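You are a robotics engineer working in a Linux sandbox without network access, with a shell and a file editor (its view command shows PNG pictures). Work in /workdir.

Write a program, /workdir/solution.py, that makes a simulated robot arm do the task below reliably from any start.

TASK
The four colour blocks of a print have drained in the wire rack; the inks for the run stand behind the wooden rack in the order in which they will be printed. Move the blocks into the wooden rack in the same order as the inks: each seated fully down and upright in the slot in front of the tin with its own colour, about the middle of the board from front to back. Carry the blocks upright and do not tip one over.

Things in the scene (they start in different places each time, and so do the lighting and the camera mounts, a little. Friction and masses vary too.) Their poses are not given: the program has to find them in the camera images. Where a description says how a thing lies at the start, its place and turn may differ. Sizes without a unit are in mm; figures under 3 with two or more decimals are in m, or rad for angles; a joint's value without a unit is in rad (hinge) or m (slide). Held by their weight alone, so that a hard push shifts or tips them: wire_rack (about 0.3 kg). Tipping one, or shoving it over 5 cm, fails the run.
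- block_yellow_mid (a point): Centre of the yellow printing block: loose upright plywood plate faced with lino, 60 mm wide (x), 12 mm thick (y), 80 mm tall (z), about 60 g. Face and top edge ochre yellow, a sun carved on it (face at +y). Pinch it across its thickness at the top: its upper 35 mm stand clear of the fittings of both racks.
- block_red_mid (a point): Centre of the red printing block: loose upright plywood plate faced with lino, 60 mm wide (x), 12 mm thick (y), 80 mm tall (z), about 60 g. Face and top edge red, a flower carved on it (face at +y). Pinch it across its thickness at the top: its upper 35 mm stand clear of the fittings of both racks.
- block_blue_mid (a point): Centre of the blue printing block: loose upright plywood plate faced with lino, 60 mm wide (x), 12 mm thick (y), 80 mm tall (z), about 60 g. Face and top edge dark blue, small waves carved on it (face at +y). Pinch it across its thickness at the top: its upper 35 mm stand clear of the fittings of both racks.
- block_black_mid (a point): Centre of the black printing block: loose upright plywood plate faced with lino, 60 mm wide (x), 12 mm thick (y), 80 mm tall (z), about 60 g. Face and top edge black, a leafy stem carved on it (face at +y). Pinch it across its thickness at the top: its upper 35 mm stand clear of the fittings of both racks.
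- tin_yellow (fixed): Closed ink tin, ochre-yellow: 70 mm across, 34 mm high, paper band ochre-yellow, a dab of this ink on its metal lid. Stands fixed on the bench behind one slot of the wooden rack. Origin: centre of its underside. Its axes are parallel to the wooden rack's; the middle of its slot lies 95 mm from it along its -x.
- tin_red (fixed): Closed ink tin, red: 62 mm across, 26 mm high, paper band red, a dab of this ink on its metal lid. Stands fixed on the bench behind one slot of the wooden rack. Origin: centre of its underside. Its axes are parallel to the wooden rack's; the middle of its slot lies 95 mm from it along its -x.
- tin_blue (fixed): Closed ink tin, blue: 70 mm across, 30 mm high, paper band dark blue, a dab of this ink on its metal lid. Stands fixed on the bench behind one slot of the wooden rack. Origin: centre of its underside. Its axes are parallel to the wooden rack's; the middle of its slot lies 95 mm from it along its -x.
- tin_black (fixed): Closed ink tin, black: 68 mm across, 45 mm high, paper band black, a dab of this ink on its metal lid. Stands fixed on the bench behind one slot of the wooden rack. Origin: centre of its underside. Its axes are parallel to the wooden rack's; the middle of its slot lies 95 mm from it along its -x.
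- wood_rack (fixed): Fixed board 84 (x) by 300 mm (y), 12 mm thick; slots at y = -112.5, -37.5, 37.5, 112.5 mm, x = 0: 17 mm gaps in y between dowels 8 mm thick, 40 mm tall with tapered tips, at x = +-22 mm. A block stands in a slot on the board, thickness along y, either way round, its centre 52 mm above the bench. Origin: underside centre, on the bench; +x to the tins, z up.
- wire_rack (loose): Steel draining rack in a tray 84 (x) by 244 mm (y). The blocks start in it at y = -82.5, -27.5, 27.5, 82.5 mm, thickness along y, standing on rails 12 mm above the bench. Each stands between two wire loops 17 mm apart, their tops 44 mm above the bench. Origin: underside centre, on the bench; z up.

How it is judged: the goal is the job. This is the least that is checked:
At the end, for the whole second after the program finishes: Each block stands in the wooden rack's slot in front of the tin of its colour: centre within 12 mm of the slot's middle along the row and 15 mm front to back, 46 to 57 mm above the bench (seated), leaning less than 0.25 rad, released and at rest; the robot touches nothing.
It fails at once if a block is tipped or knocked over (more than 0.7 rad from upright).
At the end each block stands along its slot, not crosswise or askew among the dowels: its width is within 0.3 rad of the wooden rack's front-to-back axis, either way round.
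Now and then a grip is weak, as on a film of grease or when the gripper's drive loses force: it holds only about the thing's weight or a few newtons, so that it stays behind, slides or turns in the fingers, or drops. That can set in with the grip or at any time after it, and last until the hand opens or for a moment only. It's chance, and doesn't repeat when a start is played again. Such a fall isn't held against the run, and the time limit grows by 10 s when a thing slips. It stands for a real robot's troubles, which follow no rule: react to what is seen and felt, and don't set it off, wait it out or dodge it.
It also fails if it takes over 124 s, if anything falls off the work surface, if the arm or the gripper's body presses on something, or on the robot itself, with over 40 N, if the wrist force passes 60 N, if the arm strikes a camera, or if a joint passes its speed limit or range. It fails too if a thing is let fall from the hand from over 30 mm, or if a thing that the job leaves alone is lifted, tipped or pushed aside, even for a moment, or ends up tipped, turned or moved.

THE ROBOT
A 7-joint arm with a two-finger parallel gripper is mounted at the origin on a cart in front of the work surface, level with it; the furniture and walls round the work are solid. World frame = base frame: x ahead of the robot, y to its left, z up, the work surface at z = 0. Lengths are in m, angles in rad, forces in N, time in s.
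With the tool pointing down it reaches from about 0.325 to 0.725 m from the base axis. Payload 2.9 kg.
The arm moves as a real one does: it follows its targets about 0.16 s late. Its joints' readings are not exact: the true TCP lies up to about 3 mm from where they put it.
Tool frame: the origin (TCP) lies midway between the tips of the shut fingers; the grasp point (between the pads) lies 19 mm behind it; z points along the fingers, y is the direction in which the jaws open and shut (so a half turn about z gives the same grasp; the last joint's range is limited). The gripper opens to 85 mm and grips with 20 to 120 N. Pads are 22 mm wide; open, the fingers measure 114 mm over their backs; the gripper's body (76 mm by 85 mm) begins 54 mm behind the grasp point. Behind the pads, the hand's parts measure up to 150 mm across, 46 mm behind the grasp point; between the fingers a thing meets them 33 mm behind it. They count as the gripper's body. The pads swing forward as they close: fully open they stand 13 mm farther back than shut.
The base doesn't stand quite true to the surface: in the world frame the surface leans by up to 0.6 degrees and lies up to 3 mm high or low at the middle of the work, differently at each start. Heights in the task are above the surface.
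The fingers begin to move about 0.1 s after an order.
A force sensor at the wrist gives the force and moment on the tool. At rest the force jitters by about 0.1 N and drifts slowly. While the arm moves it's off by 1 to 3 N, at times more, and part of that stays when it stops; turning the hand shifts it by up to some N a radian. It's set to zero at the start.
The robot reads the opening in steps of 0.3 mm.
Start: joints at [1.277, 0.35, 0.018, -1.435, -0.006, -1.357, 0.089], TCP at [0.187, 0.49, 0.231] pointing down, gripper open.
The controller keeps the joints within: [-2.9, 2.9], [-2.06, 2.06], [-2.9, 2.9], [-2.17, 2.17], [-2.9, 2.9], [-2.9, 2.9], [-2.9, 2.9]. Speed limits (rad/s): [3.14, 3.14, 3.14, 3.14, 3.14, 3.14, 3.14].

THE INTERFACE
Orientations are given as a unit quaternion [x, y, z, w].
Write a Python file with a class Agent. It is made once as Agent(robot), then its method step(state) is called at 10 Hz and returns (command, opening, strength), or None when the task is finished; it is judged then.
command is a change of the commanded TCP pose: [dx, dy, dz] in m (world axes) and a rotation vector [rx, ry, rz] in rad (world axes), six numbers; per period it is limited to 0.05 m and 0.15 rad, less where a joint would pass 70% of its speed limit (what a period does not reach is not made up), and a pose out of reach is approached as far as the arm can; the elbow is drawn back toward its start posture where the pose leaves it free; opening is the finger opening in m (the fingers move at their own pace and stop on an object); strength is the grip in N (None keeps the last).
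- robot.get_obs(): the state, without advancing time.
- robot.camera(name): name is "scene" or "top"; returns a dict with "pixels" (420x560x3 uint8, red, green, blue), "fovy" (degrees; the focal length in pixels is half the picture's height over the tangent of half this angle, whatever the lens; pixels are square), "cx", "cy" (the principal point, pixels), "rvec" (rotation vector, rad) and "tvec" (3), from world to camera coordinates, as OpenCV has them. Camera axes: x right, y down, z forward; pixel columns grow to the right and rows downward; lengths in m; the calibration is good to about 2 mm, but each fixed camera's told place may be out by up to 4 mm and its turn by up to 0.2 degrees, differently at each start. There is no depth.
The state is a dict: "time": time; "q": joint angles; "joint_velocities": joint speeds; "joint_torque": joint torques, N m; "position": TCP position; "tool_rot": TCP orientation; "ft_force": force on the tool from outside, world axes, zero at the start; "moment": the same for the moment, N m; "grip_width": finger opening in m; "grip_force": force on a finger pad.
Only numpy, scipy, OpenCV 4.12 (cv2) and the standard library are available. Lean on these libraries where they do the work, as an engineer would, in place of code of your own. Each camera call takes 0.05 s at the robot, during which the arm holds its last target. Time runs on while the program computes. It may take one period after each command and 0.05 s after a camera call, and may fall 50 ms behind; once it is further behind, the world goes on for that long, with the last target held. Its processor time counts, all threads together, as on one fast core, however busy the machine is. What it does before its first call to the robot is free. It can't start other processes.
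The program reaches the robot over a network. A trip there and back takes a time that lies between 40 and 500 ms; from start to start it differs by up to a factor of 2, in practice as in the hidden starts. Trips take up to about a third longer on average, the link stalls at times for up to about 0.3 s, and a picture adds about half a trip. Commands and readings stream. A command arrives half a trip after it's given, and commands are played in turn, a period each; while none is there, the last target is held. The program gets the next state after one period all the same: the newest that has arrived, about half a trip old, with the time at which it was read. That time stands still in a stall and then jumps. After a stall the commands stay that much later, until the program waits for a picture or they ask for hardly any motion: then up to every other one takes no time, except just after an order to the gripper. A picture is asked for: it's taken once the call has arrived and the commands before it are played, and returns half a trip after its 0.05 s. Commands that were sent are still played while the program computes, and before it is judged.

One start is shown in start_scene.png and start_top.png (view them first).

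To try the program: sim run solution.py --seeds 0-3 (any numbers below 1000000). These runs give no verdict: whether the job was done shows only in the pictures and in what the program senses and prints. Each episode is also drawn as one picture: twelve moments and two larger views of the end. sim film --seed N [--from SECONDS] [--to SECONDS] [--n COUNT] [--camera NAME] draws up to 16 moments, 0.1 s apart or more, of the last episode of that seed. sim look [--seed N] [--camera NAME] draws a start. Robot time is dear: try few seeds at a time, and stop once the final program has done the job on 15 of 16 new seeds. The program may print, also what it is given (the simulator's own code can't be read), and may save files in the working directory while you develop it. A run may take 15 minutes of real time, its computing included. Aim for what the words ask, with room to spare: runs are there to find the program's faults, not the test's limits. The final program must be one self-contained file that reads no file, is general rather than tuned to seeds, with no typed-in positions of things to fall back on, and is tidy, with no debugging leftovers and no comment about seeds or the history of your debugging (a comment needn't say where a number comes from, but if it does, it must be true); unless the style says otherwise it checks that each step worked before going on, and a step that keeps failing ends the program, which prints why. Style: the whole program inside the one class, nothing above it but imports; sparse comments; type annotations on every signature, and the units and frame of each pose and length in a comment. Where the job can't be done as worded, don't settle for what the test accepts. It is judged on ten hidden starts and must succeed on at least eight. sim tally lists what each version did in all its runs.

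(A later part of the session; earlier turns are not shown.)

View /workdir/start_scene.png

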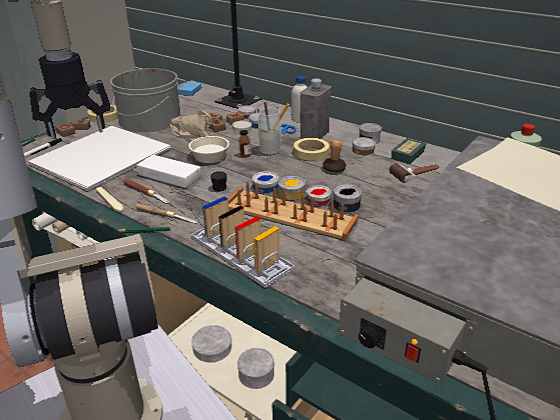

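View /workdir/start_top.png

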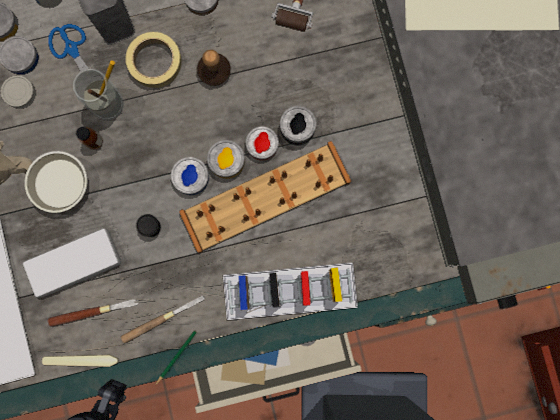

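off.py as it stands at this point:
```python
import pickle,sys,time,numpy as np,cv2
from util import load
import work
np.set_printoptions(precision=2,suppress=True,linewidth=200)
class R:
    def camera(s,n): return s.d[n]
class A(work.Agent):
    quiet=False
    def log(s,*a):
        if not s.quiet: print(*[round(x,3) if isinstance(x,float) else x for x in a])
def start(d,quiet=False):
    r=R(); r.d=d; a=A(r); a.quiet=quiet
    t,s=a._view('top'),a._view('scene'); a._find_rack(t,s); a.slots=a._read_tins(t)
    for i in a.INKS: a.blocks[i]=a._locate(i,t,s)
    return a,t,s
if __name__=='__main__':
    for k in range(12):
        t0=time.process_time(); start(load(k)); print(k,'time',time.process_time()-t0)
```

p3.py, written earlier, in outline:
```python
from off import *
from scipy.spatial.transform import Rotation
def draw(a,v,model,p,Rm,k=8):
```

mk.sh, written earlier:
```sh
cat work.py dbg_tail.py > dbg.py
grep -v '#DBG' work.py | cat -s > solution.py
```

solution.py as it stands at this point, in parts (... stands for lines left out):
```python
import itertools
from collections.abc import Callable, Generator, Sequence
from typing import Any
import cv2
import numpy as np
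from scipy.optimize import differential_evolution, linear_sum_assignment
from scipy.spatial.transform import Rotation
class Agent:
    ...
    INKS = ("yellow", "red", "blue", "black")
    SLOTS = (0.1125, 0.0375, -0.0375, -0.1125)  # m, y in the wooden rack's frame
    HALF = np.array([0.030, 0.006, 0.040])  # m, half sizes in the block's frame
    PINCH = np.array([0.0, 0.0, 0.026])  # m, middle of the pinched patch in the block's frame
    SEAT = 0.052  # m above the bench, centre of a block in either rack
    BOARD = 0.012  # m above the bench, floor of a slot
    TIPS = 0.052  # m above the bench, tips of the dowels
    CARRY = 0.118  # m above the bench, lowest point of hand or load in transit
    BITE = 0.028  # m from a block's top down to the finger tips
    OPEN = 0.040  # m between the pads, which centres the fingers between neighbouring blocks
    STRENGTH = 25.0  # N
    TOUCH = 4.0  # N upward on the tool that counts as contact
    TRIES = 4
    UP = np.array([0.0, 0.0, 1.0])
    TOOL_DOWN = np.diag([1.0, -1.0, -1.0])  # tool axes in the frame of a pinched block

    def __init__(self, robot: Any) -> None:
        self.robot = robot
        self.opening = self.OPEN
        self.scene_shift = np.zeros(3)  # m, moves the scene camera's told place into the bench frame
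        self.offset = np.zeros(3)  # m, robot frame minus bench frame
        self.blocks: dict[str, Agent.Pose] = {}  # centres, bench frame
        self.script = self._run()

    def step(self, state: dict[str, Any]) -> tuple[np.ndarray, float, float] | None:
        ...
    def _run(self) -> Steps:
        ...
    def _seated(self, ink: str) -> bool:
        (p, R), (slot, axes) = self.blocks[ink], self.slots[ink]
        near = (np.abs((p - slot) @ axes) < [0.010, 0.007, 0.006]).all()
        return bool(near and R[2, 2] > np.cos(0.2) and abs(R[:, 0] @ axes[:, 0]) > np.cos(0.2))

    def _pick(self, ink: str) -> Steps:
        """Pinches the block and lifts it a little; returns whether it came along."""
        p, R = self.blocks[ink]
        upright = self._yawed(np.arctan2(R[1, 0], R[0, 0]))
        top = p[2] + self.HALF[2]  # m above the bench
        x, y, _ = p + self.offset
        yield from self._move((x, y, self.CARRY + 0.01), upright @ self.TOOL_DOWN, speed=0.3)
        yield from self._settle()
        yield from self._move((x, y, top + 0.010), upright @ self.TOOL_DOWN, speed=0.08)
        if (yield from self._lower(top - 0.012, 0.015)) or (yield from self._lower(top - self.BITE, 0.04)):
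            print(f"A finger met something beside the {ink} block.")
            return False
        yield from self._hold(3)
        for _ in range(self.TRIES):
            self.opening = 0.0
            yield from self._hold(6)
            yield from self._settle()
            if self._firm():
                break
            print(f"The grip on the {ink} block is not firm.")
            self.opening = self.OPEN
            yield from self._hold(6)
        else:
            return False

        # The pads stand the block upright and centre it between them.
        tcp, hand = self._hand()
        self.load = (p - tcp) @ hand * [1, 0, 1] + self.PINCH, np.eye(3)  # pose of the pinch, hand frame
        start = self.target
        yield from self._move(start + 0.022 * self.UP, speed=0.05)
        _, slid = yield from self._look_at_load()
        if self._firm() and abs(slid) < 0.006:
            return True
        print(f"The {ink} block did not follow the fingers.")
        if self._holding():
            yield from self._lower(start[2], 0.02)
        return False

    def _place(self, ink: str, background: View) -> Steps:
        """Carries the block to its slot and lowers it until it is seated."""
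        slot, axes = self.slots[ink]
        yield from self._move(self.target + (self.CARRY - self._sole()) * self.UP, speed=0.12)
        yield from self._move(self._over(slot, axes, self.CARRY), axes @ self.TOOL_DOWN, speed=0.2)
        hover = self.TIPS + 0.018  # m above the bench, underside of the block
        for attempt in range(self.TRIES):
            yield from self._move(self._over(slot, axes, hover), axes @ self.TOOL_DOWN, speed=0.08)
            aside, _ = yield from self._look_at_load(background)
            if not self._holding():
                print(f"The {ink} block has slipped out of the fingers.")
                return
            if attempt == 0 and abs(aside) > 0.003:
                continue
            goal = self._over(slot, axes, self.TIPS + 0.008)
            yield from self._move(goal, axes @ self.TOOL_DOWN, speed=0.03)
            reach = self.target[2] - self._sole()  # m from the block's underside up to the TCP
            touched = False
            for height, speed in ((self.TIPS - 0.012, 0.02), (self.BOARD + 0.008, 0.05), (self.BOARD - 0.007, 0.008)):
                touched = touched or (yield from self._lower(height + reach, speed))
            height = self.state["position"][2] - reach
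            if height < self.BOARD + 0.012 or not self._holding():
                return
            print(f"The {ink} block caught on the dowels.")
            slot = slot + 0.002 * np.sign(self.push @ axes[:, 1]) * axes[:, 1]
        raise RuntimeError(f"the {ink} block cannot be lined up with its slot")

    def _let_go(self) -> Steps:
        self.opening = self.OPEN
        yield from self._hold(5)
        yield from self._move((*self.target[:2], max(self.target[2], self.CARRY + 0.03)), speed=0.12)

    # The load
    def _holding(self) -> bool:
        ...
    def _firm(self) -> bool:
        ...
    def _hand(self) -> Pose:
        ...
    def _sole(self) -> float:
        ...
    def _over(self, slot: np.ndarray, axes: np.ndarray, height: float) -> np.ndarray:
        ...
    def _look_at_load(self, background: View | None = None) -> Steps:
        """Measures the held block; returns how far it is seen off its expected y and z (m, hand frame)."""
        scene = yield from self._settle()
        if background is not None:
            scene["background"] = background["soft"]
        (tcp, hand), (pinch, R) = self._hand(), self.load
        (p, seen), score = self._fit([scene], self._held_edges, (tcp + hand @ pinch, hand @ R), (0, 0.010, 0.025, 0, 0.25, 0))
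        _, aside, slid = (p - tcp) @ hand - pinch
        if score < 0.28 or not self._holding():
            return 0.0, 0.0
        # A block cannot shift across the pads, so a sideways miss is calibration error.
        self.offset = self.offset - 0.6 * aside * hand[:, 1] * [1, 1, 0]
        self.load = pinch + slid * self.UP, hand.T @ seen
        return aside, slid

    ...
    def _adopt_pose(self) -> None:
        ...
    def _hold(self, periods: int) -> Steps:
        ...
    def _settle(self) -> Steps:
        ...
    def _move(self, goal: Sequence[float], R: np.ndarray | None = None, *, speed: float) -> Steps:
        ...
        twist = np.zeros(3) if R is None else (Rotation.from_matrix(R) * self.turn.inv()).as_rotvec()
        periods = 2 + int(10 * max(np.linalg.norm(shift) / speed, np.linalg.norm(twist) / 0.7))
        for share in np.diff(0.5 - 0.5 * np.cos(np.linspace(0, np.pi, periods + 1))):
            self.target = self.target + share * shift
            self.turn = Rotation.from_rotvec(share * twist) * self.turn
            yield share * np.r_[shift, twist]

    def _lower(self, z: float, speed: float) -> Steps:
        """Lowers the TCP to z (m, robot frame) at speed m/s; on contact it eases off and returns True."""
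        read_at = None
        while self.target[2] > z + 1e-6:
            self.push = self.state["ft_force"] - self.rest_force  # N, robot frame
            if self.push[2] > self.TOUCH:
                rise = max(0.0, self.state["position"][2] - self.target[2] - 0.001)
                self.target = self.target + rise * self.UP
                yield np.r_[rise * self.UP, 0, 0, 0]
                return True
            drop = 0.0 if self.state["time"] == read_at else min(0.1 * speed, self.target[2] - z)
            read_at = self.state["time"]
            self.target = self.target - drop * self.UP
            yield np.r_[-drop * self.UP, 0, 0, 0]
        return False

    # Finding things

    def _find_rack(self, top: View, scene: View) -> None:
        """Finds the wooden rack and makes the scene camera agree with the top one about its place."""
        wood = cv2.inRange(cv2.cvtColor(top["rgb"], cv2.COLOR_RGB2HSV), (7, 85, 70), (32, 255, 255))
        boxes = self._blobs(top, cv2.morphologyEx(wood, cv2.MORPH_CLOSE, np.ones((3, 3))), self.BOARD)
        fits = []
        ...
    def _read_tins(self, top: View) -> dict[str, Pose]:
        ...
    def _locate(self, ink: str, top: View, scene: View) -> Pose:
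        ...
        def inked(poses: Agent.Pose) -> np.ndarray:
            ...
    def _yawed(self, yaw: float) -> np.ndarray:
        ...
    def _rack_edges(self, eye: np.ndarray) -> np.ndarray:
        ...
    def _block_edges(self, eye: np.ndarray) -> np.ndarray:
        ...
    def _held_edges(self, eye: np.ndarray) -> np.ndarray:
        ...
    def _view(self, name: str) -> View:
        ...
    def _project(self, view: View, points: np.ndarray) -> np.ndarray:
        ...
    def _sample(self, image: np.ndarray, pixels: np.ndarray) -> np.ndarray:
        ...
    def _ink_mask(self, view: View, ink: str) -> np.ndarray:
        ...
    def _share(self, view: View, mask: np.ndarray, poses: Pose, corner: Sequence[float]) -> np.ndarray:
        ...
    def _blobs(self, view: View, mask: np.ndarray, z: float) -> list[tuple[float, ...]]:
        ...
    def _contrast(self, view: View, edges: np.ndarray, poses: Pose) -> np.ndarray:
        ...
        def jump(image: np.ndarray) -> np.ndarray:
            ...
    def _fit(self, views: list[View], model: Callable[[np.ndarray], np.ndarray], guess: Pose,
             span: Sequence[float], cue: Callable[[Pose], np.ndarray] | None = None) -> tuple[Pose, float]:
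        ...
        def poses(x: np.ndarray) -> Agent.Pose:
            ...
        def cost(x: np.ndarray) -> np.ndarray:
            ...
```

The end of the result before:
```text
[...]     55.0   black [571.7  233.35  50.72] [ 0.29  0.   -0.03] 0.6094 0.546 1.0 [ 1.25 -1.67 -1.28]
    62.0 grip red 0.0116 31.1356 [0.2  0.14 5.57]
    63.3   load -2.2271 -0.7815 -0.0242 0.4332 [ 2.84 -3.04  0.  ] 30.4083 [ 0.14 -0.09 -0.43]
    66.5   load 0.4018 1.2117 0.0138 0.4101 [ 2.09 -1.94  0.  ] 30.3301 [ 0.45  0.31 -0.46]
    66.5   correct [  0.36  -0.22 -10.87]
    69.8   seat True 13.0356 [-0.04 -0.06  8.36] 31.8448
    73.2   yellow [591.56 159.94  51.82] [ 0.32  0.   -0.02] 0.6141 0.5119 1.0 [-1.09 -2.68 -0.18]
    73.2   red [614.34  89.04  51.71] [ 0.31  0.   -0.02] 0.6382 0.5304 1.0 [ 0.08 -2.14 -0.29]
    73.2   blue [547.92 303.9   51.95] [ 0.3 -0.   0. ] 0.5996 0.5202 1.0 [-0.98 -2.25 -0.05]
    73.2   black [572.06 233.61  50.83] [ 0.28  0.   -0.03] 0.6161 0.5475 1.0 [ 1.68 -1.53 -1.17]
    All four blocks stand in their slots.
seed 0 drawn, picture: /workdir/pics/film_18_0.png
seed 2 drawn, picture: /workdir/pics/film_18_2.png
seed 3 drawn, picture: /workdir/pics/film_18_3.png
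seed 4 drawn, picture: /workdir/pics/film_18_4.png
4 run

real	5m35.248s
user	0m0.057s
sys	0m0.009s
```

```bash
cd /workdir; cat > p4.py <<'E'
from off import *
from scipy.spatial.transform import Rotation
import p3
cases=[]
for f in sys.argv[1:]:
    r=pickle.load(open(f'data/run_{f}.pkl','rb')); P=r['pics']; S=r['st']
    a,t,s=start(dict(top=P[0][2],scene=P[1][2]),True)
    F=np.array([x[0]['ft_force'] for x in S]); i=np.argmax(np.linalg.norm(F,axis=1)); print(f,'peak',S[i][0]['time'],F[i],S[i][1]*1000,S[i][2])
    for j in range(2,len(P)-1):
        if P[j][0]=='top' and j>4:
            _,i,c=P[j-1]; st=S[i][0]
            if st['position'][2]<.11: continue
            rel=next(k for k in range(i,len(S)) if S[k][2]>0); disp=S[rel][0]['position']-st['position']
            ink=min(a.slots,key=lambda k:np.linalg.norm(a.slots[k][0][:2]-st['position'][:2]))
            a.robot.d=dict(top=P[j][2],scene=c); t2=a._view('top'); v=a._view('scene'); v['background']=s['soft']
            m=a._ink_mask(t2,ink)
            (p,Rb),_=a._fit([t2],a._block_edges,a.slots[ink],(.006,.006,0,0,0,.06),lambda q:a._share(t2,m,q,(.024,.003,.04)))
            hand=Rotation.from_quat(st['tool_rot']).as_matrix()@a.TOOL_DOWN
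            cases.append((a,ink,v,p-disp+a.PINCH,hand))
pickle.dump(cases,open('data/cases.pkl','wb'))
E
cat > p5.py <<'E'
from off import *
from scipy.spatial.transform import Rotation
import p3
cases=pickle.load(open('data/cases.pkl','rb'))
for seam in (None,.002,.003,.0035):
  for hy in (.006,.0055,.005):
    out=[];ims=[]
    for a,ink,v,e,hand in cases:
        def model(eye):
            E=a._held_edges(eye).copy(); E[1:,:,1]=np.minimum(E[1:,:,1],hy)
            if seam is None: return E[1:]
            E[0,:,1]=seam; return E
        (q,Rq),sc=a._fit([v],model,(e,hand),(0,.01,.025,0,.25,0)); out.append((q-e)@hand*1000)
        ims.append(p3.draw(a,v,a._held_edges,e,hand,6))
    o=np.array(out); print(seam,hy,'%.2f %.2f  z %.1f %.1f'%(o[:,1].mean(),o[:,1].std(),o[:,2].mean(),o[:,2].std()),o[:,1].round(1))
cv2.imwrite('pics/A.png',np.vstack([np.hstack(ims[:8]),np.hstack(ims[8:16])])[...,::-1])
E
export OMP_NUM_THREADS=1; python3 p4.py 0655a5 330335 236866 1d585d; python3 p5.py
python3 - <<'E'
import pickle,numpy as np
np.set_printoptions(precision=1,suppress=True)
r=pickle.load(open('/workdir/data/run_330335.pkl','rb'))
for st,t,o in r['st']:
    if 45.5<st['time']<50 or 26<st['time']<29: print('%.2f'%st['time'],st['position']*1000,st['ft_force'],'%.1f %.1f'%(st['grip_width']*1000,st['grip_force']))
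E
```

View /workdir/pics/A.png

```text
0655a5 peak 32.225 [-4.08 -0.9  16.86] [541.84 260.89  64.61] 0.04
330335 peak 71.85 [-1.88  1.07 12.72] [619.61  56.94  57.54] 0.04
236866 peak 62.4333 [-5.29 -1.92 29.08] [401.13 217.1   60.32] 0.04
1d585d peak 52.2333 [-4.09 -0.96 15.12] [594.25 159.65  62.4 ] 0.04
26.03 [396.8 221.3  86.2] [-0.4  0.2 -0.7] 11.3 31.3
26.12 [396.8 221.3  86.7] [-0.6  0.  -0.9] 11.3 31.3
26.24 [396.7 221.2  90.3] [-0.8  0.2 -1.4] 11.3 31.3
26.33 [397.  221.   97.2] [-0.2  0.2 -0.8] 11.3 31.4
26.37 [397.1 221.  100.6] [-0.1 -0.2 -1.6] 11.3 31.4
26.54 [397.8 221.4 120.7] [-0.2 -0.6 -0.1] 11.3 31.4
26.64 [397.2 221.1 125.4] [ 0.1 -0.7 -1.2] 11.3 31.4
26.73 [396.6 221.  131.5] [-0.7 -0.3 -1.6] 11.3 31.4
26.84 [397.1 221.4 145.3] [-0.2 -0.5 -0.5] 11.6 15.8
26.94 [397.2 221.7 156.3] [-0.5 -0.1 -0.7] 11.9 11.4
27.04 [397.1 221.9 163.4] [-0.4 -0.2 -0.3] 11.9 11.3
27.14 [398.2 222.5 166.8] [-0.7  0.2 -1.8] 11.9 11.3
27.24 [404.1 222.3 170.4] [-0.5 -0.  -1.4] 11.9 11.3
27.34 [415.8 221.4 170.5] [-1.3  0.  -0.8] 11.9 11.3
27.43 [431.4 219.7 170.6] [-1.8 -0.4 -0.5] 11.9 11.3
27.54 [454.1 217.5 170.7] [-0.5 -0.1 -0.9] 11.9 11.3
27.64 [477.9 215.  170.8] [-0.2 -0.4 -1.3] 11.9 11.3
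27.74 [502.6 211.4 171. ] [ 0.   1.  -0.4] 11.9 11.3
27.84 [526.2 207.2 171. ] [-1.3 -0.6 -0.9] 11.9 11.3
27.94 [547.7 203.7 170.8] [ 0.6  0.9 -1. ] 11.9 11.3
28.04 [563.5 199.1 170.5] [ 0.8 -1.2 -1. ] 11.9 11.3
28.14 [572.2 198.7 170.2] [ 0.3 -0.4 -0.4] 11.9 11.3
28.24 [575.4 199.8 168.4] [ 0.6 -0.3 -0.3] 11.9 11.3
28.34 [575.5 200.7 164.8] [-0.3 -0.5 -0.5] 11.9 11.3
28.43 [578.2 202.6 160.2] [ 0.5 -0.2  0.2] 11.9 11.3
28.54 [577.5 203.9 149.1] [ 0.3  0.3 -0.4] 11.9 11.3
28.64 [576.3 204.9 138.6] [ 0.5 -0.3 -0.9] 11.9 11.3
28.74 [575.4 206.2 129.8] [ 0.3  0.2 -0.7] 11.9 11.3
28.84 [575.  206.4 124.1] [ 0.   0.2 -0.7] 11.9 11.3
28.94 [575.7 204.2 121.7] [-0.2 -0.  -0.8] 11.9 11.3
45.60 [355.  258.9  83.4] [-0.  -0.3 -0.9] 11.6 29.7
45.72 [355.1 258.8  83.6] [ 0.1 -0.2 -0.7] 11.6 29.7
46.03 [355.1 258.8  83.8] [-0.2 -0.1 -0.8] 11.6 29.7
46.13 [355.1 258.8  84.2] [-0.3  0.1 -0.9] 11.6 29.7
46.23 [355.  258.6  86.7] [-0.4 -0.  -1.4] 11.6 29.7
46.33 [355.1 258.8  92. ] [-0.5 -0.2 -1.7] 11.6 29.7
46.44 [355.1 259.  101.7] [-0.7 -0.8 -0.7] 11.6 29.7
46.54 [355.4 258.9 113.8] [-0.5  0.1 -1.5] 11.6 29.7
46.63 [355.4 259.  126.2] [-0.4 -0.9 -1.2] 11.6 29.7
46.73 [355.6 259.  138.7] [-0.5 -0.1 -0.9] 11.6 29.7
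46.84 [355.7 258.8 152.6] [-0.5  0.1 -0.3] 11.6 29.7
46.93 [355.7 258.6 160.5] [ 0.5 -0.7 -0.6] 11.6 29.7
47.04 [355.7 258.6 165.5] [ 0.2 -0.  -0.4] 11.6 29.7
47.14 [357.5 258.  167.7] [-0.7  0.1 -1.7] 11.6 29.7
47.23 [362.2 256.4 170.1] [-1.1  0.8 -0.7] 11.6 29.7
47.34 [375.  249.  170.3] [-0.4 -1.  -1.1] 11.6 29.7
47.44 [389.9 241.  169.6] [-1.1 -0.1 -0.7] 11.6 29.7
47.54 [408.6 231.1 169.5] [-0.8  0.1 -0.6] 11.6 29.7
47.63 [428.2 220.7 169.4] [-0.9 -0.2 -0.7] 11.6 29.7
47.74 [453.7 207.3 169.5] [-1.  -0.8 -1. ] 11.6 29.7
47.83 [474.1 196.3 169.5] [-0.4 -1.1  0.1] 11.9 7.4
47.93 [500.8 181.9 169.5] [-0.4  1.1 -0.5] 11.3 31.6
48.04 [526.5 166.3 169.7] [ 0.4 -1.  -0.6] 11.3 31.6
48.14 [548.2 152.9 169.7] [ 0.6 -1.1 -0.7] 11.3 31.6
48.24 [567.4 140.5 169.6] [-0.4 -0.3 -1. ] 11.3 31.6
48.33 [579.3 132.8 169.3] [ 0.2 -0.8 -0.3] 11.3 31.6
48.43 [589.9 128.  169. ] [ 0.3 -0.1 -0.8] 11.3 31.6
48.54 [595.1 126.8 168.4] [ 0.1 -0.5 -0.5] 11.3 31.6
48.63 [596.1 127.8 166.5] [-0.5  0.1 -1. ] 11.3 31.6
48.74 [597.7 129.5 163.3] [-0.1  0.3 -0.4] 11.3 31.6
48.84 [598.8 131.3 154.9] [-0.3  0.3 -0.8] 11.3 31.6
48.93 [597.7 132.7 145.2] [-0.1  0.2 -1.2] 11.3 31.6
49.04 [596.6 134.6 134.4] [-0.3  0.1 -1. ] 11.3 31.6
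49.14 [596.4 133.9 126.8] [-0.2  0.5 -1.2] 11.3 31.6
49.23 [596.7 131.9 123. ] [-0.2 -0.2 -0.9] 11.3 31.6
49.33 [596.9 130.9 121.3] [-0.1  0.  -0.9] 11.3 31.6
49.43 [597.  130.3 120.3] [ 0.1 -0.1 -0.9] 11.3 31.6
49.54 [596.9 130.1 119.6] [ 0.2 -0.2 -0.7] 11.3 31.6
49.81 [596.7 130.1 118.5] [-0.1 -0.  -0.9] 11.3 31.6
49.92 [596.7 130.  118.4] [-0.1  0.1 -0.8] 11.3 31.6
Traceback (most recent call last):
  File "/workdir/p4.py", line 20, in <module>
    pickle.dump(cases,open('data/cases.pkl','wb'))
    ~~~~~~~~~~~^^^^^^^^^^^^^^^^^^^^^^^^^^^^^^^^^^^
TypeError: cannot pickle 'generator' object
Traceback (most recent call last):
  File "/workdir/p5.py", line 4, in <module>
    cases=pickle.load(open('data/cases.pkl','rb'))
EOFError: Ran out of input
```

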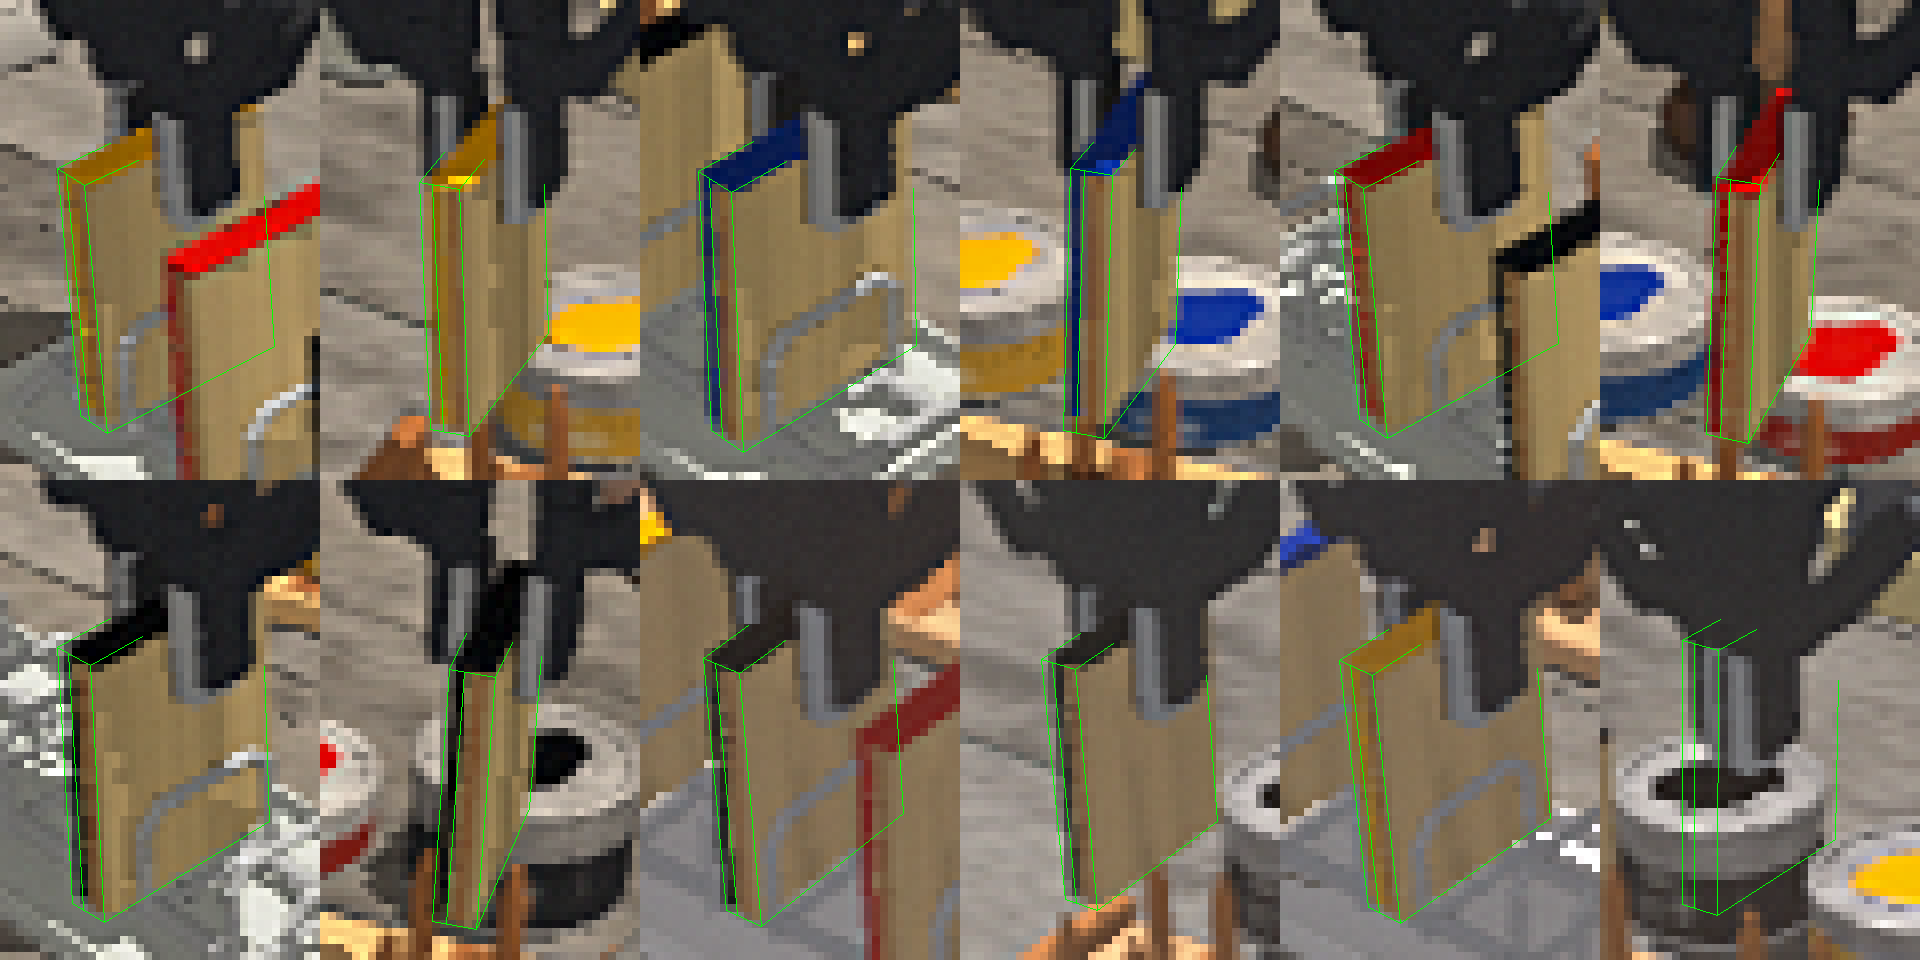

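```bash
cd /workdir; export OMP_NUM_THREADS=1; sed -i 's/^    F=np.array/    a.script=None; F=np.array/' p4.py; python3 p4.py 0655a5 330335 236866 1d585d; python3 p5.py
```

View /workdir/pics/A.png

```text
0655a5 peak 32.225 [-4.08 -0.9  16.86] [541.84 260.89  64.61] 0.04
330335 peak 71.85 [-1.88  1.07 12.72] [619.61  56.94  57.54] 0.04
236866 peak 62.4333 [-5.29 -1.92 29.08] [401.13 217.1   60.32] 0.04
1d585d peak 52.2333 [-4.09 -0.96 15.12] [594.25 159.65  62.4 ] 0.04
None 0.006 0.51 0.93  z 0.2 1.7 [ 2.5 -0.1  0.9 -0.6  1.2  0.5 -0.4  0.9 -0.9 -0.3  0.5 -0.6  2.   1.1  0.9  0.5]
None 0.0055 0.81 0.86  z -0.3 1.2 [ 2.8  0.   1.3 -0.3  1.3  0.6 -0.3  1.1 -0.4 -0.1  0.8  0.9  2.1  1.3  1.3  0.7]
None 0.005 1.03 0.83  z -0.4 1.3 [ 3.   0.1  1.3  0.1  1.5  0.6  1.   1.2 -0.2 -0.1  1.   1.   2.3  1.4  1.3  0.8]
0.002 0.006 0.15 1.65  z 0.9 1.9 [ 4.   0.7  0.5 -1.3  2.1 -1.2 -1.1 -1.5  0.6 -1.4 -1.5  0.   3.1 -0.4  0.6 -0.8]
0.002 0.0055 1.23 1.36  z -0.1 1.9 [ 4.2  1.   0.4  1.5  2.3  1.1 -0.6  1.7  0.7  1.2 -1.3  0.1  3.4  2.5  1.5  0. ]
0.002 0.005 1.65 1.10  z -0.7 1.4 [4.2 0.8 0.6 1.6 2.3 1.1 2.1 1.8 0.7 1.  2.  0.1 3.5 2.6 1.7 0.2]
0.003 0.006 1.23 0.82  z -0.6 1.7 [3.1 0.1 1.4 0.7 1.5 0.9 1.3 1.3 0.1 0.5 1.6 0.1 2.6 1.7 1.6 1.2]
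0.003 0.0055 1.37 0.78  z -0.8 1.2 [3.2 0.3 1.6 0.7 1.9 1.  1.4 1.3 0.2 0.5 1.3 1.3 2.8 1.6 1.5 1.3]
0.003 0.005 1.43 0.82  z -0.6 1.7 [3.3 0.5 2.  0.7 1.9 1.  1.5 1.4 0.4 0.8 1.5 0.4 2.9 1.7 1.5 1.3]
0.0035 0.006 1.13 0.85  z -0.5 1.3 [ 3.3  0.2  1.7  0.2  1.7  0.7  1.   0.9 -0.1  0.3  1.1  1.   2.6  1.2  1.3  1. ]
0.0035 0.0055 1.15 0.81  z -0.5 1.2 [ 3.1  0.1  1.7  0.4  1.7  0.7  1.   1.1 -0.1  0.3  1.2  1.   2.5  1.2  1.4  1.1]
0.0035 0.005 1.22 0.80  z -0.5 1.2 [3.2 0.3 1.9 0.3 1.7 0.9 1.2 1.2 0.1 0.4 1.1 1.  2.5 1.2 1.4 1.2]
```

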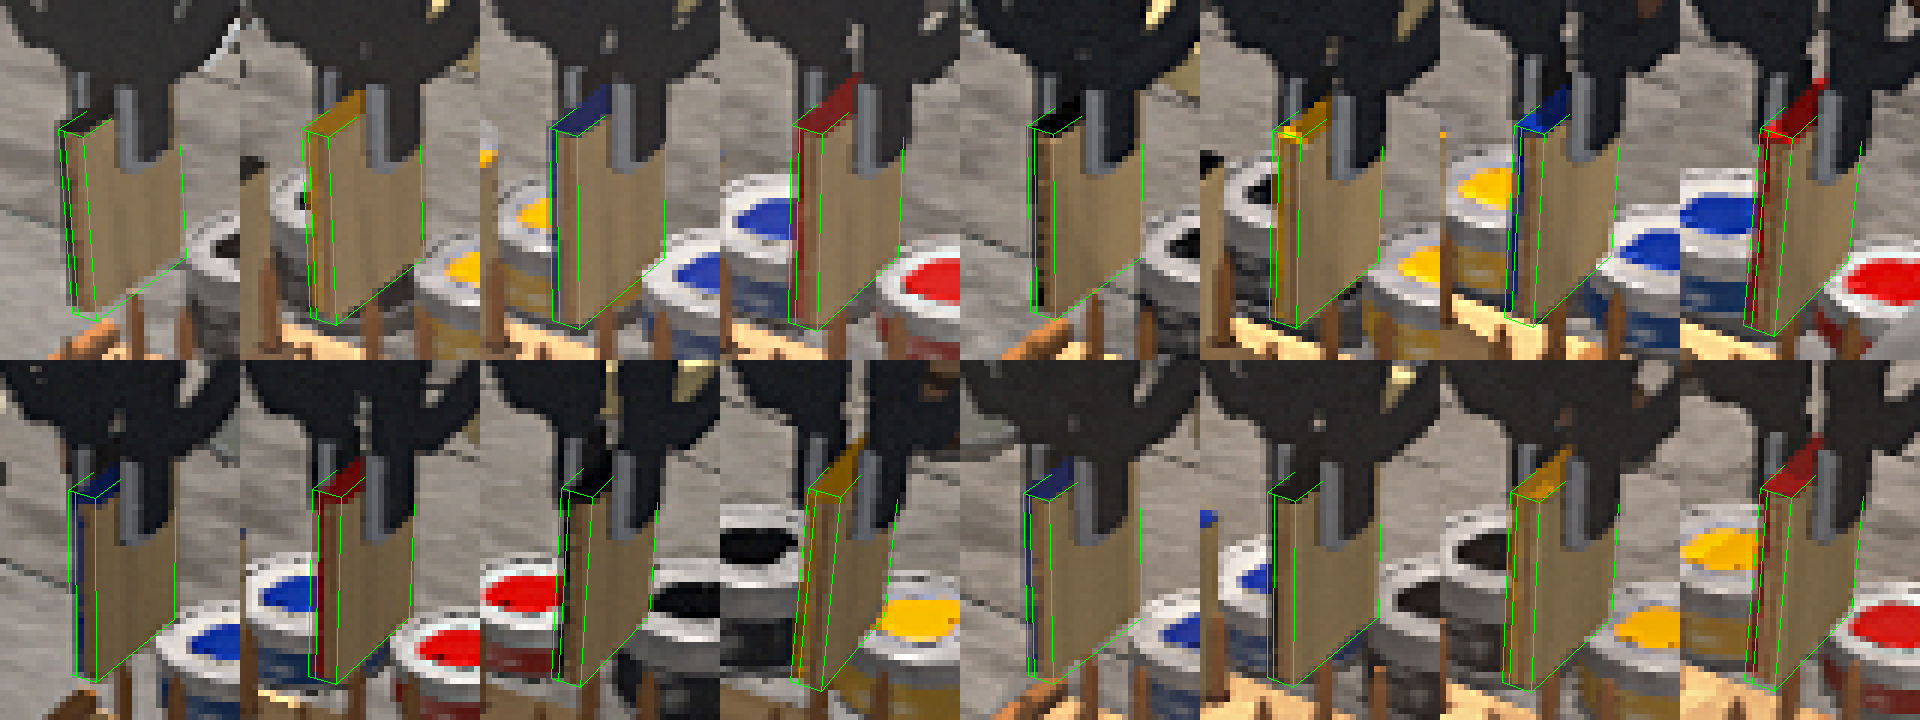

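```bash
cd /workdir; python3 - <<'E'
s=open('work.py').read()
def rep(a,b):
    global s
    assert s.count(a)==1,a
    s=s.replace(a,b)
rep("BITE = 0.028","BITE = 0.032")
old=s[s.index("        if (yield from self._lower(top - 0.012"):s.index("    def _let_go")]
new='''        for _ in range(self.TRIES):
            if (yield from self._lower((top - 0.012, 0.015), (top - self.BITE, 0.04))):
                print(f"A finger met something beside the {ink} block.")
                return False
            yield from self._settle()
            tcp, hand = self._hand()
            # The pads stand the block upright and centre it between them.
            self.load = (p - tcp) @ hand * [1, 0, 1] + self.PINCH, np.eye(3)  # pose of the pinch, hand frame
            self.opening = 0.0
            yield from self._hold(7)
            self.log("grip", ink, self.state["grip_width"], self.state["grip_force"], self.state["ft_force"])  #DBG
            yield from self._move(self.target + 0.022 * self.UP, speed=0.05)
            _, slid = yield from self._look_at_load()
            if not self._holding():
                print(f"The {ink} block is not between the fingers.")
                return False
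            if self.state["grip_force"] > 0.5 * self.STRENGTH and abs(slid) < 0.006:
                return True
            print(f"The grip on the {ink} block is weak; gripping again.")
            yield from self._set_down(p[2] - self.HALF[2])
            self.opening = self.OPEN
            yield from self._hold(3)
            yield from self._settle()
        return False

    def _place(self, ink: str, background: View) -> Steps:
        """Carries the block to its slot and lowers it until it is seated."""
        slot, axes = self.slots[ink]
        tool = axes @ self.TOOL_DOWN
        yield from self._move(self.target + (self.CARRY - self._sole()) * self.UP, speed=0.12)
        yield from self._move(self._over(slot, axes, self.CARRY), tool, speed=0.2)
        for attempt in range(self.TRIES):
            yield from self._move(self._over(slot, axes, self.TIPS + 0.024), tool, speed=0.08)
            aside, _ = yield from self._look_at_load(background)
            if not self._holding():
                print(f"The {ink} block has slipped out of the fingers.")
                return
            if attempt == 0 and abs(aside) > 0.003:
                continue
            yield from self._move(self._over(slot, axes, self.TIPS + 0.008), tool, speed=0.04)
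            if (yield from self._set_down(self.BOARD)) or not self._holding():
                return
            print(f"The {ink} block caught on the dowels.")
            slot = slot + 0.002 * np.sign(self.push @ axes[:, 1]) * axes[:, 1]
        raise RuntimeError(f"the {ink} block cannot be lined up with its slot")

    def _set_down(self, floor: float) -> Steps:
        """Lowers the block onto a floor (m above the bench), slowly past the tips; returns whether it got there."""
        reach = self.target[2] - self._sole()  # m from the block's underside up to the TCP
        legs = (self.TIPS - 0.012, 0.02), (floor + 0.008, 0.05), (floor - 0.006, 0.008)
        touched = yield from self._lower(*[(height + reach, speed) for height, speed in legs])
        self.log("  seat", touched, (self.state["position"][2] - reach) * 1000, self.push, self.state["grip_force"])  #DBG
        return not touched or self.state["position"][2] - reach < floor + 0.012

'''
s=s.replace(old,new)
old=s[s.index("    def _firm"):s.index("    def _hand")]; s=s.replace(old,"")
old=s[s.index("    def _lower"):s.index("    # Finding things")]
new='''    def _lower(self, *legs: tuple[float, float]) -> Steps:
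        """Lowers the TCP by legs of (z in m, robot frame; speed in m/s); on contact it eases off and returns True."""
        read_at = None
        for z, speed in legs:
            while self.target[2] > z + 1e-6:
                self.push = self.state["ft_force"] - self.rest_force
                touched = self.push[2] > self.TOUCH
                if touched:
                    rise = max(0.0, self.state["position"][2] - self.target[2] - 0.0005)
                elif self.state["time"] == read_at:  # the link has stalled
                    rise = 0.0
                else:
                    rise = -min(0.1 * speed, self.target[2] - z)
                read_at = self.state["time"]
                self.target = self.target + rise * self.UP
                yield np.r_[rise * self.UP, 0, 0, 0]
                if touched:
                    return True
        return False

'''
s=s.replace(old,new)
rep("        self.blocks: dict","        self.push = np.zeros(3)  # N, robot frame: force met in the last descent\n        self.blocks: dict")
rep("        _, aside, slid = (p - tcp) @ hand - pinch\n","        _, aside, slid = (p - tcp) @ hand - pinch - [0, self.LINO_BIAS, 0]\n")
rep("    STRENGTH =","    LINO_BIAS = 0.0012  # m by which the fit of a held block reads too far toward its lino\n    STRENGTH =")
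rep('''(np.abs((p - slot) @ axes) < [0.010, 0.007, 0.006]).all()
        return bool(near and R[2, 2] > np.cos(0.2) and''','''(np.abs((p - slot) @ axes) < [0.010, 0.009, 0.006]).all()
        return bool(near and R[2, 2] > np.cos(0.2) and''')
open('work.py','w').write(s)
E
cat > summ.sh <<'E'
grep -vE '^ +[0-9.]+ +(yellow|red|blue|black) |rack \[|tins|drawn|printed' $1 | cut -c1-150
E
sh mk.sh; time sim run dbg.py --seeds 5-12 > r1.txt; sh summ.sh r1.txt
```

```text
seed 5: ran (72.81 s, 0.54 s of it while the program computed)
  peaks (forces smoothed over 0.04 s; joint_speed as a share of its limit): {'wrist_N': 11.96, 'joint_speed': 0.42}
    /workdir/data/run_7e497f.pkl
    6.8 grip yellow 0.0116 32.3932 [ 0.61 -0.22 -0.07]
    8.0   load -2.3551 4.987 0.0005 0.4847 [-0.72 -1.51 -0.  ] 32.2588 [ 0.25 -0.07 -0.89]
    11.0   load 0.3967 -2.1302 -0.0391 0.5152 [-1.08 -0.15 -0.  ] 32.1824 [ 0.35 -0.13 -0.38]
    14.3   seat True 13.3687 [-0.56  0.46  5.11] 33.4554
    24.0 grip black 0.0116 31.5652 [ 0.   -0.57 -0.43]
    25.3   load 0.5014 0.8007 -0.0198 0.531 [-1.   -0.37 -0.  ] 31.5715 [ 0.34 -0.29 -0.88]
    28.6   load 0.4567 -2.7051 0.0412 0.5183 [-0.92 -0.66  0.  ] 31.5858 [ 0.09 -0.1  -0.43]
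    32.4   seat True 8.8108 [0.09 0.05 4.95] 32.8729
    42.2 grip blue 0.0116 31.985 [-0.21  0.17  3.7 ]
    43.5   load -0.2789 5.2958 -0.0138 0.4859 [-0.83 -0.92  0.  ] 31.5151 [-0.   -0.13 -0.81]
    46.4   load -1.353 -1.8812 -0.0586 0.4745 [-0.87 -0.76  0.  ] 31.4426 [ 0.02 -0.22 -0.35]
    49.8   seat True 12.1998 [-0.61  0.37  4.7 ] 32.7017
    59.6 grip red 0.0116 30.5197 [-0.5  -0.2   2.86]
    60.9   load 0.0464 1.1856 -0.0279 0.4848 [-1.15  0.01  0.  ] 30.0998 [-0.12 -0.31 -0.82]
    64.2   load 1.4597 0.3416 -0.0094 0.5221 [-1.14 -0.02  0.  ] 30.112 [-0.18 -0.22 -0.57]
    67.7   seat True 11.4408 [-0.84  0.37  7.88] 31.785
    All four blocks stand in their slots.
seed 6: ran (75.28 s, 0.59 s of it while the program computed)
  peaks (forces smoothed over 0.04 s; joint_speed as a share of its limit): {'wrist_N': 14.92, 'joint_speed': 0.26}
    /workdir/data/run_df4eba.pkl
    7.2 grip blue 0.0116 28.5092 [ 0.   -0.22 -0.74]
    8.4   load 0.1882 -0.3926 -0.007 0.431 [ 1.26  3.35 -0.  ] 28.4986 [-0.09 -0.01 -0.66]
    12.4   load -2.5467 5.4238 -0.0223 0.443 [ 1.26  3.23 -0.  ] 28.44 [-0.19 -0.26 -0.52]
    15.9   seat True 15.4596 [0.01 0.99 5.24] 29.7206
    25.6 grip yellow 0.0116 29.3806 [-0.95  0.35  7.14]
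    26.9   load 1.4683 0.5088 -0.0202 0.4305 [ 0.71  4.66 -0.  ] 28.28 [ 0.02 -0.06 -0.67]
    30.3   load -0.7008 2.2311 0.0068 0.4224 [0.74 3.78 0.  ] 28.2598 [-0.11 -0.1  -0.49]
    33.6   seat True 14.3337 [-0.59  0.54  7.53] 29.8999
    43.6 grip red 0.0116 29.2312 [0.15 0.24 5.33]
    45.0   load 1.0717 -0.5805 -0.0052 0.4358 [0.58 4.17 0.  ] 28.4627 [ 0.15 -0.17 -0.63]
    48.2   load -3.1662 4.7623 -0.0191 0.428 [0.6  3.53 0.  ] 28.3532 [ 0.24 -0.12 -0.46]
    49.1   load -1.719 -0.528 -0.0026 0.3929 [-0.09  5.29  0.  ] 28.3543 [ 0.03  0.07 -0.77]
    52.3   seat True 14.5288 [ 0.   -0.28  4.25] 29.8461
    62.3 grip black 0.0116 29.5483 [-0.05  0.29  2.73]
    63.6   load 1.8714 0.0221 0.0204 0.4792 [-0.47  6.26  0.  ] 29.187 [ 0.27 -0.22 -0.49]
    66.8   load -1.2827 5.5383 -0.0942 0.4488 [-0.46  5.13  0.  ] 29.0845 [ 0.09  0.03 -0.49]
    70.2   seat True 14.1668 [-0.27 -0.3   5.16] 30.3873
    All four blocks stand in their slots.
seed 7: ran (74.02 s, 0.9 s of it while the program computed)
  peaks (forces smoothed over 0.04 s; joint_speed as a share of its limit): {'wrist_N': 12.59, 'joint_speed': 0.37}
    /workdir/data/run_c52793.pkl
    6.8 grip red 0.0116 29.6975 [ 0.19 -0.21  1.72]
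    8.1   load 0.5668 -3.1584 -0.0863 0.4034 [-1.95 -0.56 -0.  ] 29.421 [ 0.02  0.   -0.66]
    11.7   load -1.7979 4.0391 0.0548 0.4917 [-1.78 -0.85  0.  ] 29.3147 [ 0.25 -0.56 -0.76]
    15.3   seat True 12.4207 [-0.3   0.68  5.85] 30.9791
    24.9 grip black 0.0116 29.8205 [-0.48  0.35  3.8 ]
    26.2   load -1.947 2.1329 -0.0123 0.4262 [-2.13  0.17  0.  ] 29.2198 [-0.45  0.14 -0.93]
    29.5   load 0.3147 -0.7646 0.0001 0.4934 [-2.7   1.19  0.  ] 29.2086 [ 0.17 -0.01 -0.8 ]
    33.0   seat True 11.4937 [-0.43  0.42  6.29] 30.5816
    43.0 grip yellow 0.0116 30.0164 [-0.48  0.08  5.43]
    44.4   load 1.8605 -4.5994 0.005 0.358 [-2.63  1.01  0.  ] 29.0799 [-0.02 -0.3  -0.87]
    47.6   load 0.0586 3.4434 -0.0453 0.3845 [-2.1   0.03  0.  ] 29.0607 [ 0.07 -0.09 -0.84]
    51.3   seat True 10.386 [-0.26  0.3   4.88] 30.313
    60.8 grip blue 0.0119 14.1681 [ 0.1  -0.62  0.96]
    62.0   load -0.0112 -1.4449 -0.0142 0.4247 [-2.09  0.    0.  ] 13.7533 [ 0.02 -0.15 -0.94]
    65.4   load 0.1314 1.1716 -0.0296 0.4763 [-2.09  0.01  0.  ] 13.7574 [ 0.02 -0.43 -0.47]
    69.1   seat False 8.364 [0.09 0.23 1.37] 14.7512
    All four blocks stand in their slots.
seed 8: ran (73.43 s, 0.53 s of it while the program computed)
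  peaks (forces smoothed over 0.04 s; joint_speed as a share of its limit): {'wrist_N': 13.34, 'joint_speed': 0.43}
    /workdir/data/run_d3e817.pkl
    6.8 grip black 0.0116 30.8639 [0.24 0.2  2.12]
    8.1   load -0.822 0.8709 -0.035 0.4335 [ 1.36  0.26 -0.  ] 30.4592 [-0.12  0.75  0.16]
    11.6   load -0.3345 0.5905 0.0097 0.4324 [1.25 0.74 0.  ] 30.4239 [ 0.1   0.61 -0.01]
    15.2   seat True 11.602 [-0.23  0.25  4.31] 31.5617
    24.5 grip blue 0.0116 30.0703 [-0.23  0.55  5.38]
    25.7   load -0.2694 3.2645 -0.0304 0.4326 [1.15 0.92 0.  ] 29.4245 [-0.15  0.3   0.11]
    29.2   load -3.7228 1.4947 0.0244 0.422 [1.11 1.07 0.  ] 29.3927 [-0.02  0.22  0.2 ]
    30.0   load -0.6234 -2.5025 -0.0411 0.3899 [0.1  3.07 0.  ] 29.3905 [-0.08 -0.06  0.29]
    33.2   seat True 13.096 [-0.18  0.75  4.14] 30.5127
    42.5 grip red 0.0116 29.6068 [-0.05  0.08  1.68]
    43.8   load 2.4837 1.4328 -0.05 0.3877 [-0.07  3.4   0.  ] 29.4052 [ 0.14  0.51 -0.03]
    47.0   load 0.6403 0.553 -0.0063 0.4414 [0.31 1.96 0.  ] 29.3777 [0.28 0.58 0.21]
    50.8   seat True 11.5523 [-1.37 -0.32  7.23] 30.7595
    60.4 grip yellow 0.0116 29.272 [0.07 0.   2.69]
    61.6   load 0.5132 1.0887 -0.0294 0.4362 [0.49 1.62 0.  ] 29.1104 [-0.03  0.41  0.05]
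    65.0   load -2.4688 1.38 -0.0024 0.4053 [0.57 1.32 0.  ] 29.0773 [0.36 0.25 0.6 ]
    68.5   seat True 12.7357 [-1.55 -0.34  6.03] 30.3979
    All four blocks stand in their slots.
seed 9: ran (79.63 s, 0.82 s of it while the program computed)
  peaks (forces smoothed over 0.04 s; joint_speed as a share of its limit): {'wrist_N': 12.42, 'joint_speed': 0.25}
    /workdir/data/run_c1b89c.pkl
    7.3 grip red 0.0116 29.2768 [-0.58 -0.42  2.69]
    8.5   load -2.3697 6.6243 0.0051 0.4933 [-2.98  1.62 -0.  ] 28.6341 [-0.42 -0.59 -1.11]
    The grip on the red block is weak; gripping again.
    9.8   seat True 17.0465 [-0.67  0.41  6.34] 30.2531
    12.1 grip red 0.0116 29.1009 [-0.49 -0.36  0.14]
    13.4   load -0.5519 2.1383 -0.0266 0.4781 [-3.68  2.86 -0.  ] 28.9514 [-0.15 -0.61 -1.14]
    16.9   load 2.2844 0.4423 0.0003 0.5119 [-3.84  3.15 -0.  ] 28.9326 [-0.05 -0.75 -1.01]
    20.4   seat True 12.5242 [-0.19  0.95  5.85] 30.4423
    29.9 grip blue 0.0116 29.2715 [-0.27 -0.53  2.02]
    31.1   load -1.3826 2.8756 -0.0544 0.508 [-3.23  1.92  0.  ] 28.9358 [-0.09 -0.28 -0.69]
    34.1   load 1.8072 -1.2742 0.0408 0.4673 [-3.64  2.64  0.  ] 28.9324 [-0.29 -0.43 -0.76]
    37.8   seat True 12.2542 [-0.54  0.09  8.48] 30.7027
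    47.4 grip black 0.0116 29.0494 [-0.67 -0.32  3.82]
    48.7   load 2.4813 -3.2214 -0.0709 0.502 [-3.16  1.67  0.  ] 28.5489 [-0.2  -0.3  -0.93]
    51.7   load -0.6587 6.6773 0.0511 0.4755 [-2.38  0.4   0.  ] 28.4827 [-0.13 -0.58 -0.76]
    55.6   seat True 11.427 [-0.41  0.19  7.18] 29.9815
    65.3 grip yellow 0.0116 29.1797 [-0.34 -0.42  0.95]
    66.6   load 0.8759 1.5109 -0.0627 0.4671 [-2.55  0.76  0.  ] 29.0561 [-0.17 -0.31 -0.68]
    70.2   load -3.7449 2.0352 0.0267 0.4084 [-2.31  0.29  0.  ] 29.0264 [-0.36 -0.51 -0.82]
    71.1   load -1.4832 0.0531 0.0208 0.4173 [-3.31  2.3   0.  ] 29.026 [-0.18 -0.48 -0.98]
    74.6   seat True 12.9834 [-1.92 -0.04  8.09] 30.6102
    All four blocks stand in their slots.
seed 10: ran (86.86 s, 0.57 s of it while the program computed)
  peaks (forces smoothed over 0.04 s; joint_speed as a share of its limit): {'wrist_N': 13.52, 'joint_speed': 0.55}
    /workdir/data/run_f5109e.pkl
    6.9 grip yellow 0.0116 29.9858 [-0.08  0.16  4.71]
    8.3   load 0.0892 1.617 -0.0168 0.4277 [ 2.16  1.88 -0.  ] 29.2818 [ 0.05 -0.06 -0.67]
    11.8   load 3.1143 0.5043 -0.013 0.35 [2.19 1.84 0.  ] 29.1997 [ 0.28  0.04 -0.63]
    12.7   load 1.2077 -1.146 0.0078 0.3702 [2.77 0.06 0.  ] 29.2016 [ 0.22 -0.18 -0.77]
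    16.3   seat True 12.0012 [-0.55  0.1   6.69] 30.6474
    25.9 grip red 0.0119 6.2451 [-0.22  0.26  0.14]
    27.3   load -2.8051 -22.5941 -0.0141 0.3914 [ 3.   -0.63  0.  ] 4.9759 [-0.4   0.01 -0.45]
    The grip on the red block is weak; gripping again.
    27.9   seat False 12.2672 [-0.21  0.08  0.45] 5.861
    31.2 grip red 0.0116 29.3374 [-0.62 -0.24  2.32]
    32.5   load -0.7587 0.4103 -0.0453 0.4401 [1.99 0.72 0.  ] 28.8817 [-0.08 -0.12 -1.01]
    35.8   load 2.7343 0.7286 0.0074 0.3482 [1.72 1.09 0.  ] 28.9011 [ 0.39 -0.26 -0.62]
    39.4   seat True 12.3713 [-0.85  0.65  8.04] 30.5561
    49.4 grip black 0.0116 30.7498 [-0.77 -0.77  2.41]
    50.7   load -2.3616 2.3126 -0.0286 0.4653 [ 2.23 -0.47  0.  ] 30.4617 [ 0.07 -0.09 -0.57]
    54.1   load 1.1065 -0.6499 0.0188 0.4438 [1.41 0.68 0.  ] 30.404 [ 0.13 -0.26 -0.6 ]
    57.5   seat True 11.9036 [-0.61  0.3   5.98] 31.8898
    67.5 grip blue 0.0116 30.1973 [0.19 0.27 2.9 ]
    68.8   load -2.2346 9.3371 -0.0401 0.4399 [1.62 0.05 0.  ] 15.4241 [-0.05 -0.17 -0.51]
    The grip on the blue block is weak; gripping again.
    71.2   seat False 8.3104 [ 0.68 -0.56  2.28] 15.6238
    73.6 grip blue 0.0116 28.0527 [-0.06 -0.28  1.46]
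    74.9   load -0.3594 -0.7112 -0.0282 0.4678 [0.82 1.13 0.  ] 27.89 [ 0.17 -0.28 -0.78]
    78.1   load -1.312 2.4378 -0.0644 0.3832 [0.7  1.31 0.  ] 27.8011 [ 0.24 -0.13 -0.58]
    81.8   seat True 10.8917 [ 0.34 -0.14  6.02] 29.4347
    All four blocks stand in their slots.
seed 11: ran (72.89 s, 0.74 s of it while the program computed)
  peaks (forces smoothed over 0.04 s; joint_speed as a share of its limit): {'wrist_N': 12.26, 'joint_speed': 0.23}
    /workdir/data/run_270f12.pkl
    6.9 grip red 0.0116 30.3602 [-0.06  0.23  3.17]
    8.2   load -0.6489 0.2851 -0.0248 0.4442 [-1.55 -2.15 -0.  ] 29.7901 [ 0.2  -0.24 -0.8 ]
    11.4   load -1.0046 -0.3581 0.0021 0.4378 [-1.67 -1.78 -0.  ] 29.7483 [-0.   -0.25 -0.64]
    15.1   seat False 8.8157 [-0.15  0.5   1.8 ] 30.0051
    24.6 grip yellow 0.0116 30.4579 [-0.58  0.25  2.1 ]
    25.8   load -1.4931 -0.2711 -0.0126 0.3816 [-1.84 -1.2  -0.  ] 30.2116 [-0.27 -0.2  -0.31]
    28.9   load 0.6285 0.172 -0.0172 0.3907 [-2.11 -0.35 -0.  ] 30.2143 [-0.46  0.06 -0.23]
    32.5   seat True 10.1923 [-0.33 -0.03  6.52] 31.7721
    42.0 grip blue 0.0116 30.7228 [-0.51  0.29  4.72]
    43.3   load 1.1497 -1.0109 -0.0165 0.4681 [-2.   -0.71 -0.  ] 30.0169 [-0.32 -0.4  -0.5 ]
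    46.3   load 0.267 -0.3797 -0.0031 0.4282 [-1.78 -1.36  0.  ] 30.0077 [-0.32 -0.33 -0.51]
    50.0   seat True 10.1041 [-0.93  0.69  7.34] 31.496
    59.5 grip black 0.0116 29.9569 [-0.55 -0.09  1.53]
    60.7   load -1.0193 0.0022 -0.0268 0.4799 [-1.73 -1.51  0.  ] 29.6784 [-0.41 -0.01 -0.31]
    64.5   load 1.0265 -1.1257 0.0199 0.486 [-1.91 -0.93  0.  ] 29.6486 [-0.4  -0.02 -0.22]
    68.1   seat True 10.061 [-0.26  0.09  4.03] 30.8656
    All four blocks stand in their slots.
seed 12: ran (73.71 s, 0.67 s of it while the program computed)
  peaks (forces smoothed over 0.04 s; joint_speed as a share of its limit): {'wrist_N': 17.81, 'joint_speed': 0.25}
    /workdir/data/run_e3f233.pkl
    6.8 grip red 0.0116 29.3998 [-0.24  0.29  4.32]
    8.0   load 0.7196 -1.4446 -0.0368 0.5359 [ 0.37 -2.58 -0.  ] 28.6927 [-0.2  -0.12 -0.73]
    11.6   load -0.6585 1.5453 -0.0036 0.498 [ 0.61 -2.94  0.  ] 28.5595 [-0.31  0.06 -0.19]
    15.4   seat True 9.6515 [-0.27 -0.07  4.85] 29.9921
    24.5 grip yellow 0.0116 29.4959 [-0.09 -0.25  2.01]
    25.8   load 0.4783 -0.7927 -0.0333 0.5295 [ 0.48 -2.56  0.  ] 29.0765 [-0.63  0.39 -0.59]
    29.1   load -0.0158 -0.1574 0.0285 0.418 [ 0.64 -2.8   0.  ] 29.0968 [-0.16  0.21 -0.19]
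    32.9   seat False 10.7055 [-0.42  0.12  3.25] 29.5765
    42.9 grip blue 0.0116 30.5503 [-1.02  0.44  4.59]
    44.1   load 0.5578 -1.0832 -0.0525 0.4763 [ 0.64 -2.79  0.  ] 29.9478 [-0.27  0.21 -0.61]
    47.4   load -0.5209 1.3755 0.0006 0.4265 [ 0.82 -3.07  0.  ] 29.8426 [-0.47  0.47 -0.23]
    51.2   seat True 11.7102 [-0.23  0.19  5.48] 31.1685
    60.7 grip black 0.0116 29.6647 [-0.66  0.46  1.22]
    62.1   load 0.7138 -0.9714 -0.0546 0.5125 [ 0.72 -2.78  0.  ] 29.5846 [-0.47  0.29 -0.54]
    65.2   load -0.5271 0.3161 0.0333 0.4627 [ 0.97 -3.13  0.  ] 29.4783 [-0.5   0.21 -0.55]
    68.8   seat True 11.8983 [-0.57  0.42  8.85] 31.0201
    All four blocks stand in their slots.
8 run

real	10m18.117s
user	0m0.065s
sys	0m0.021s
```

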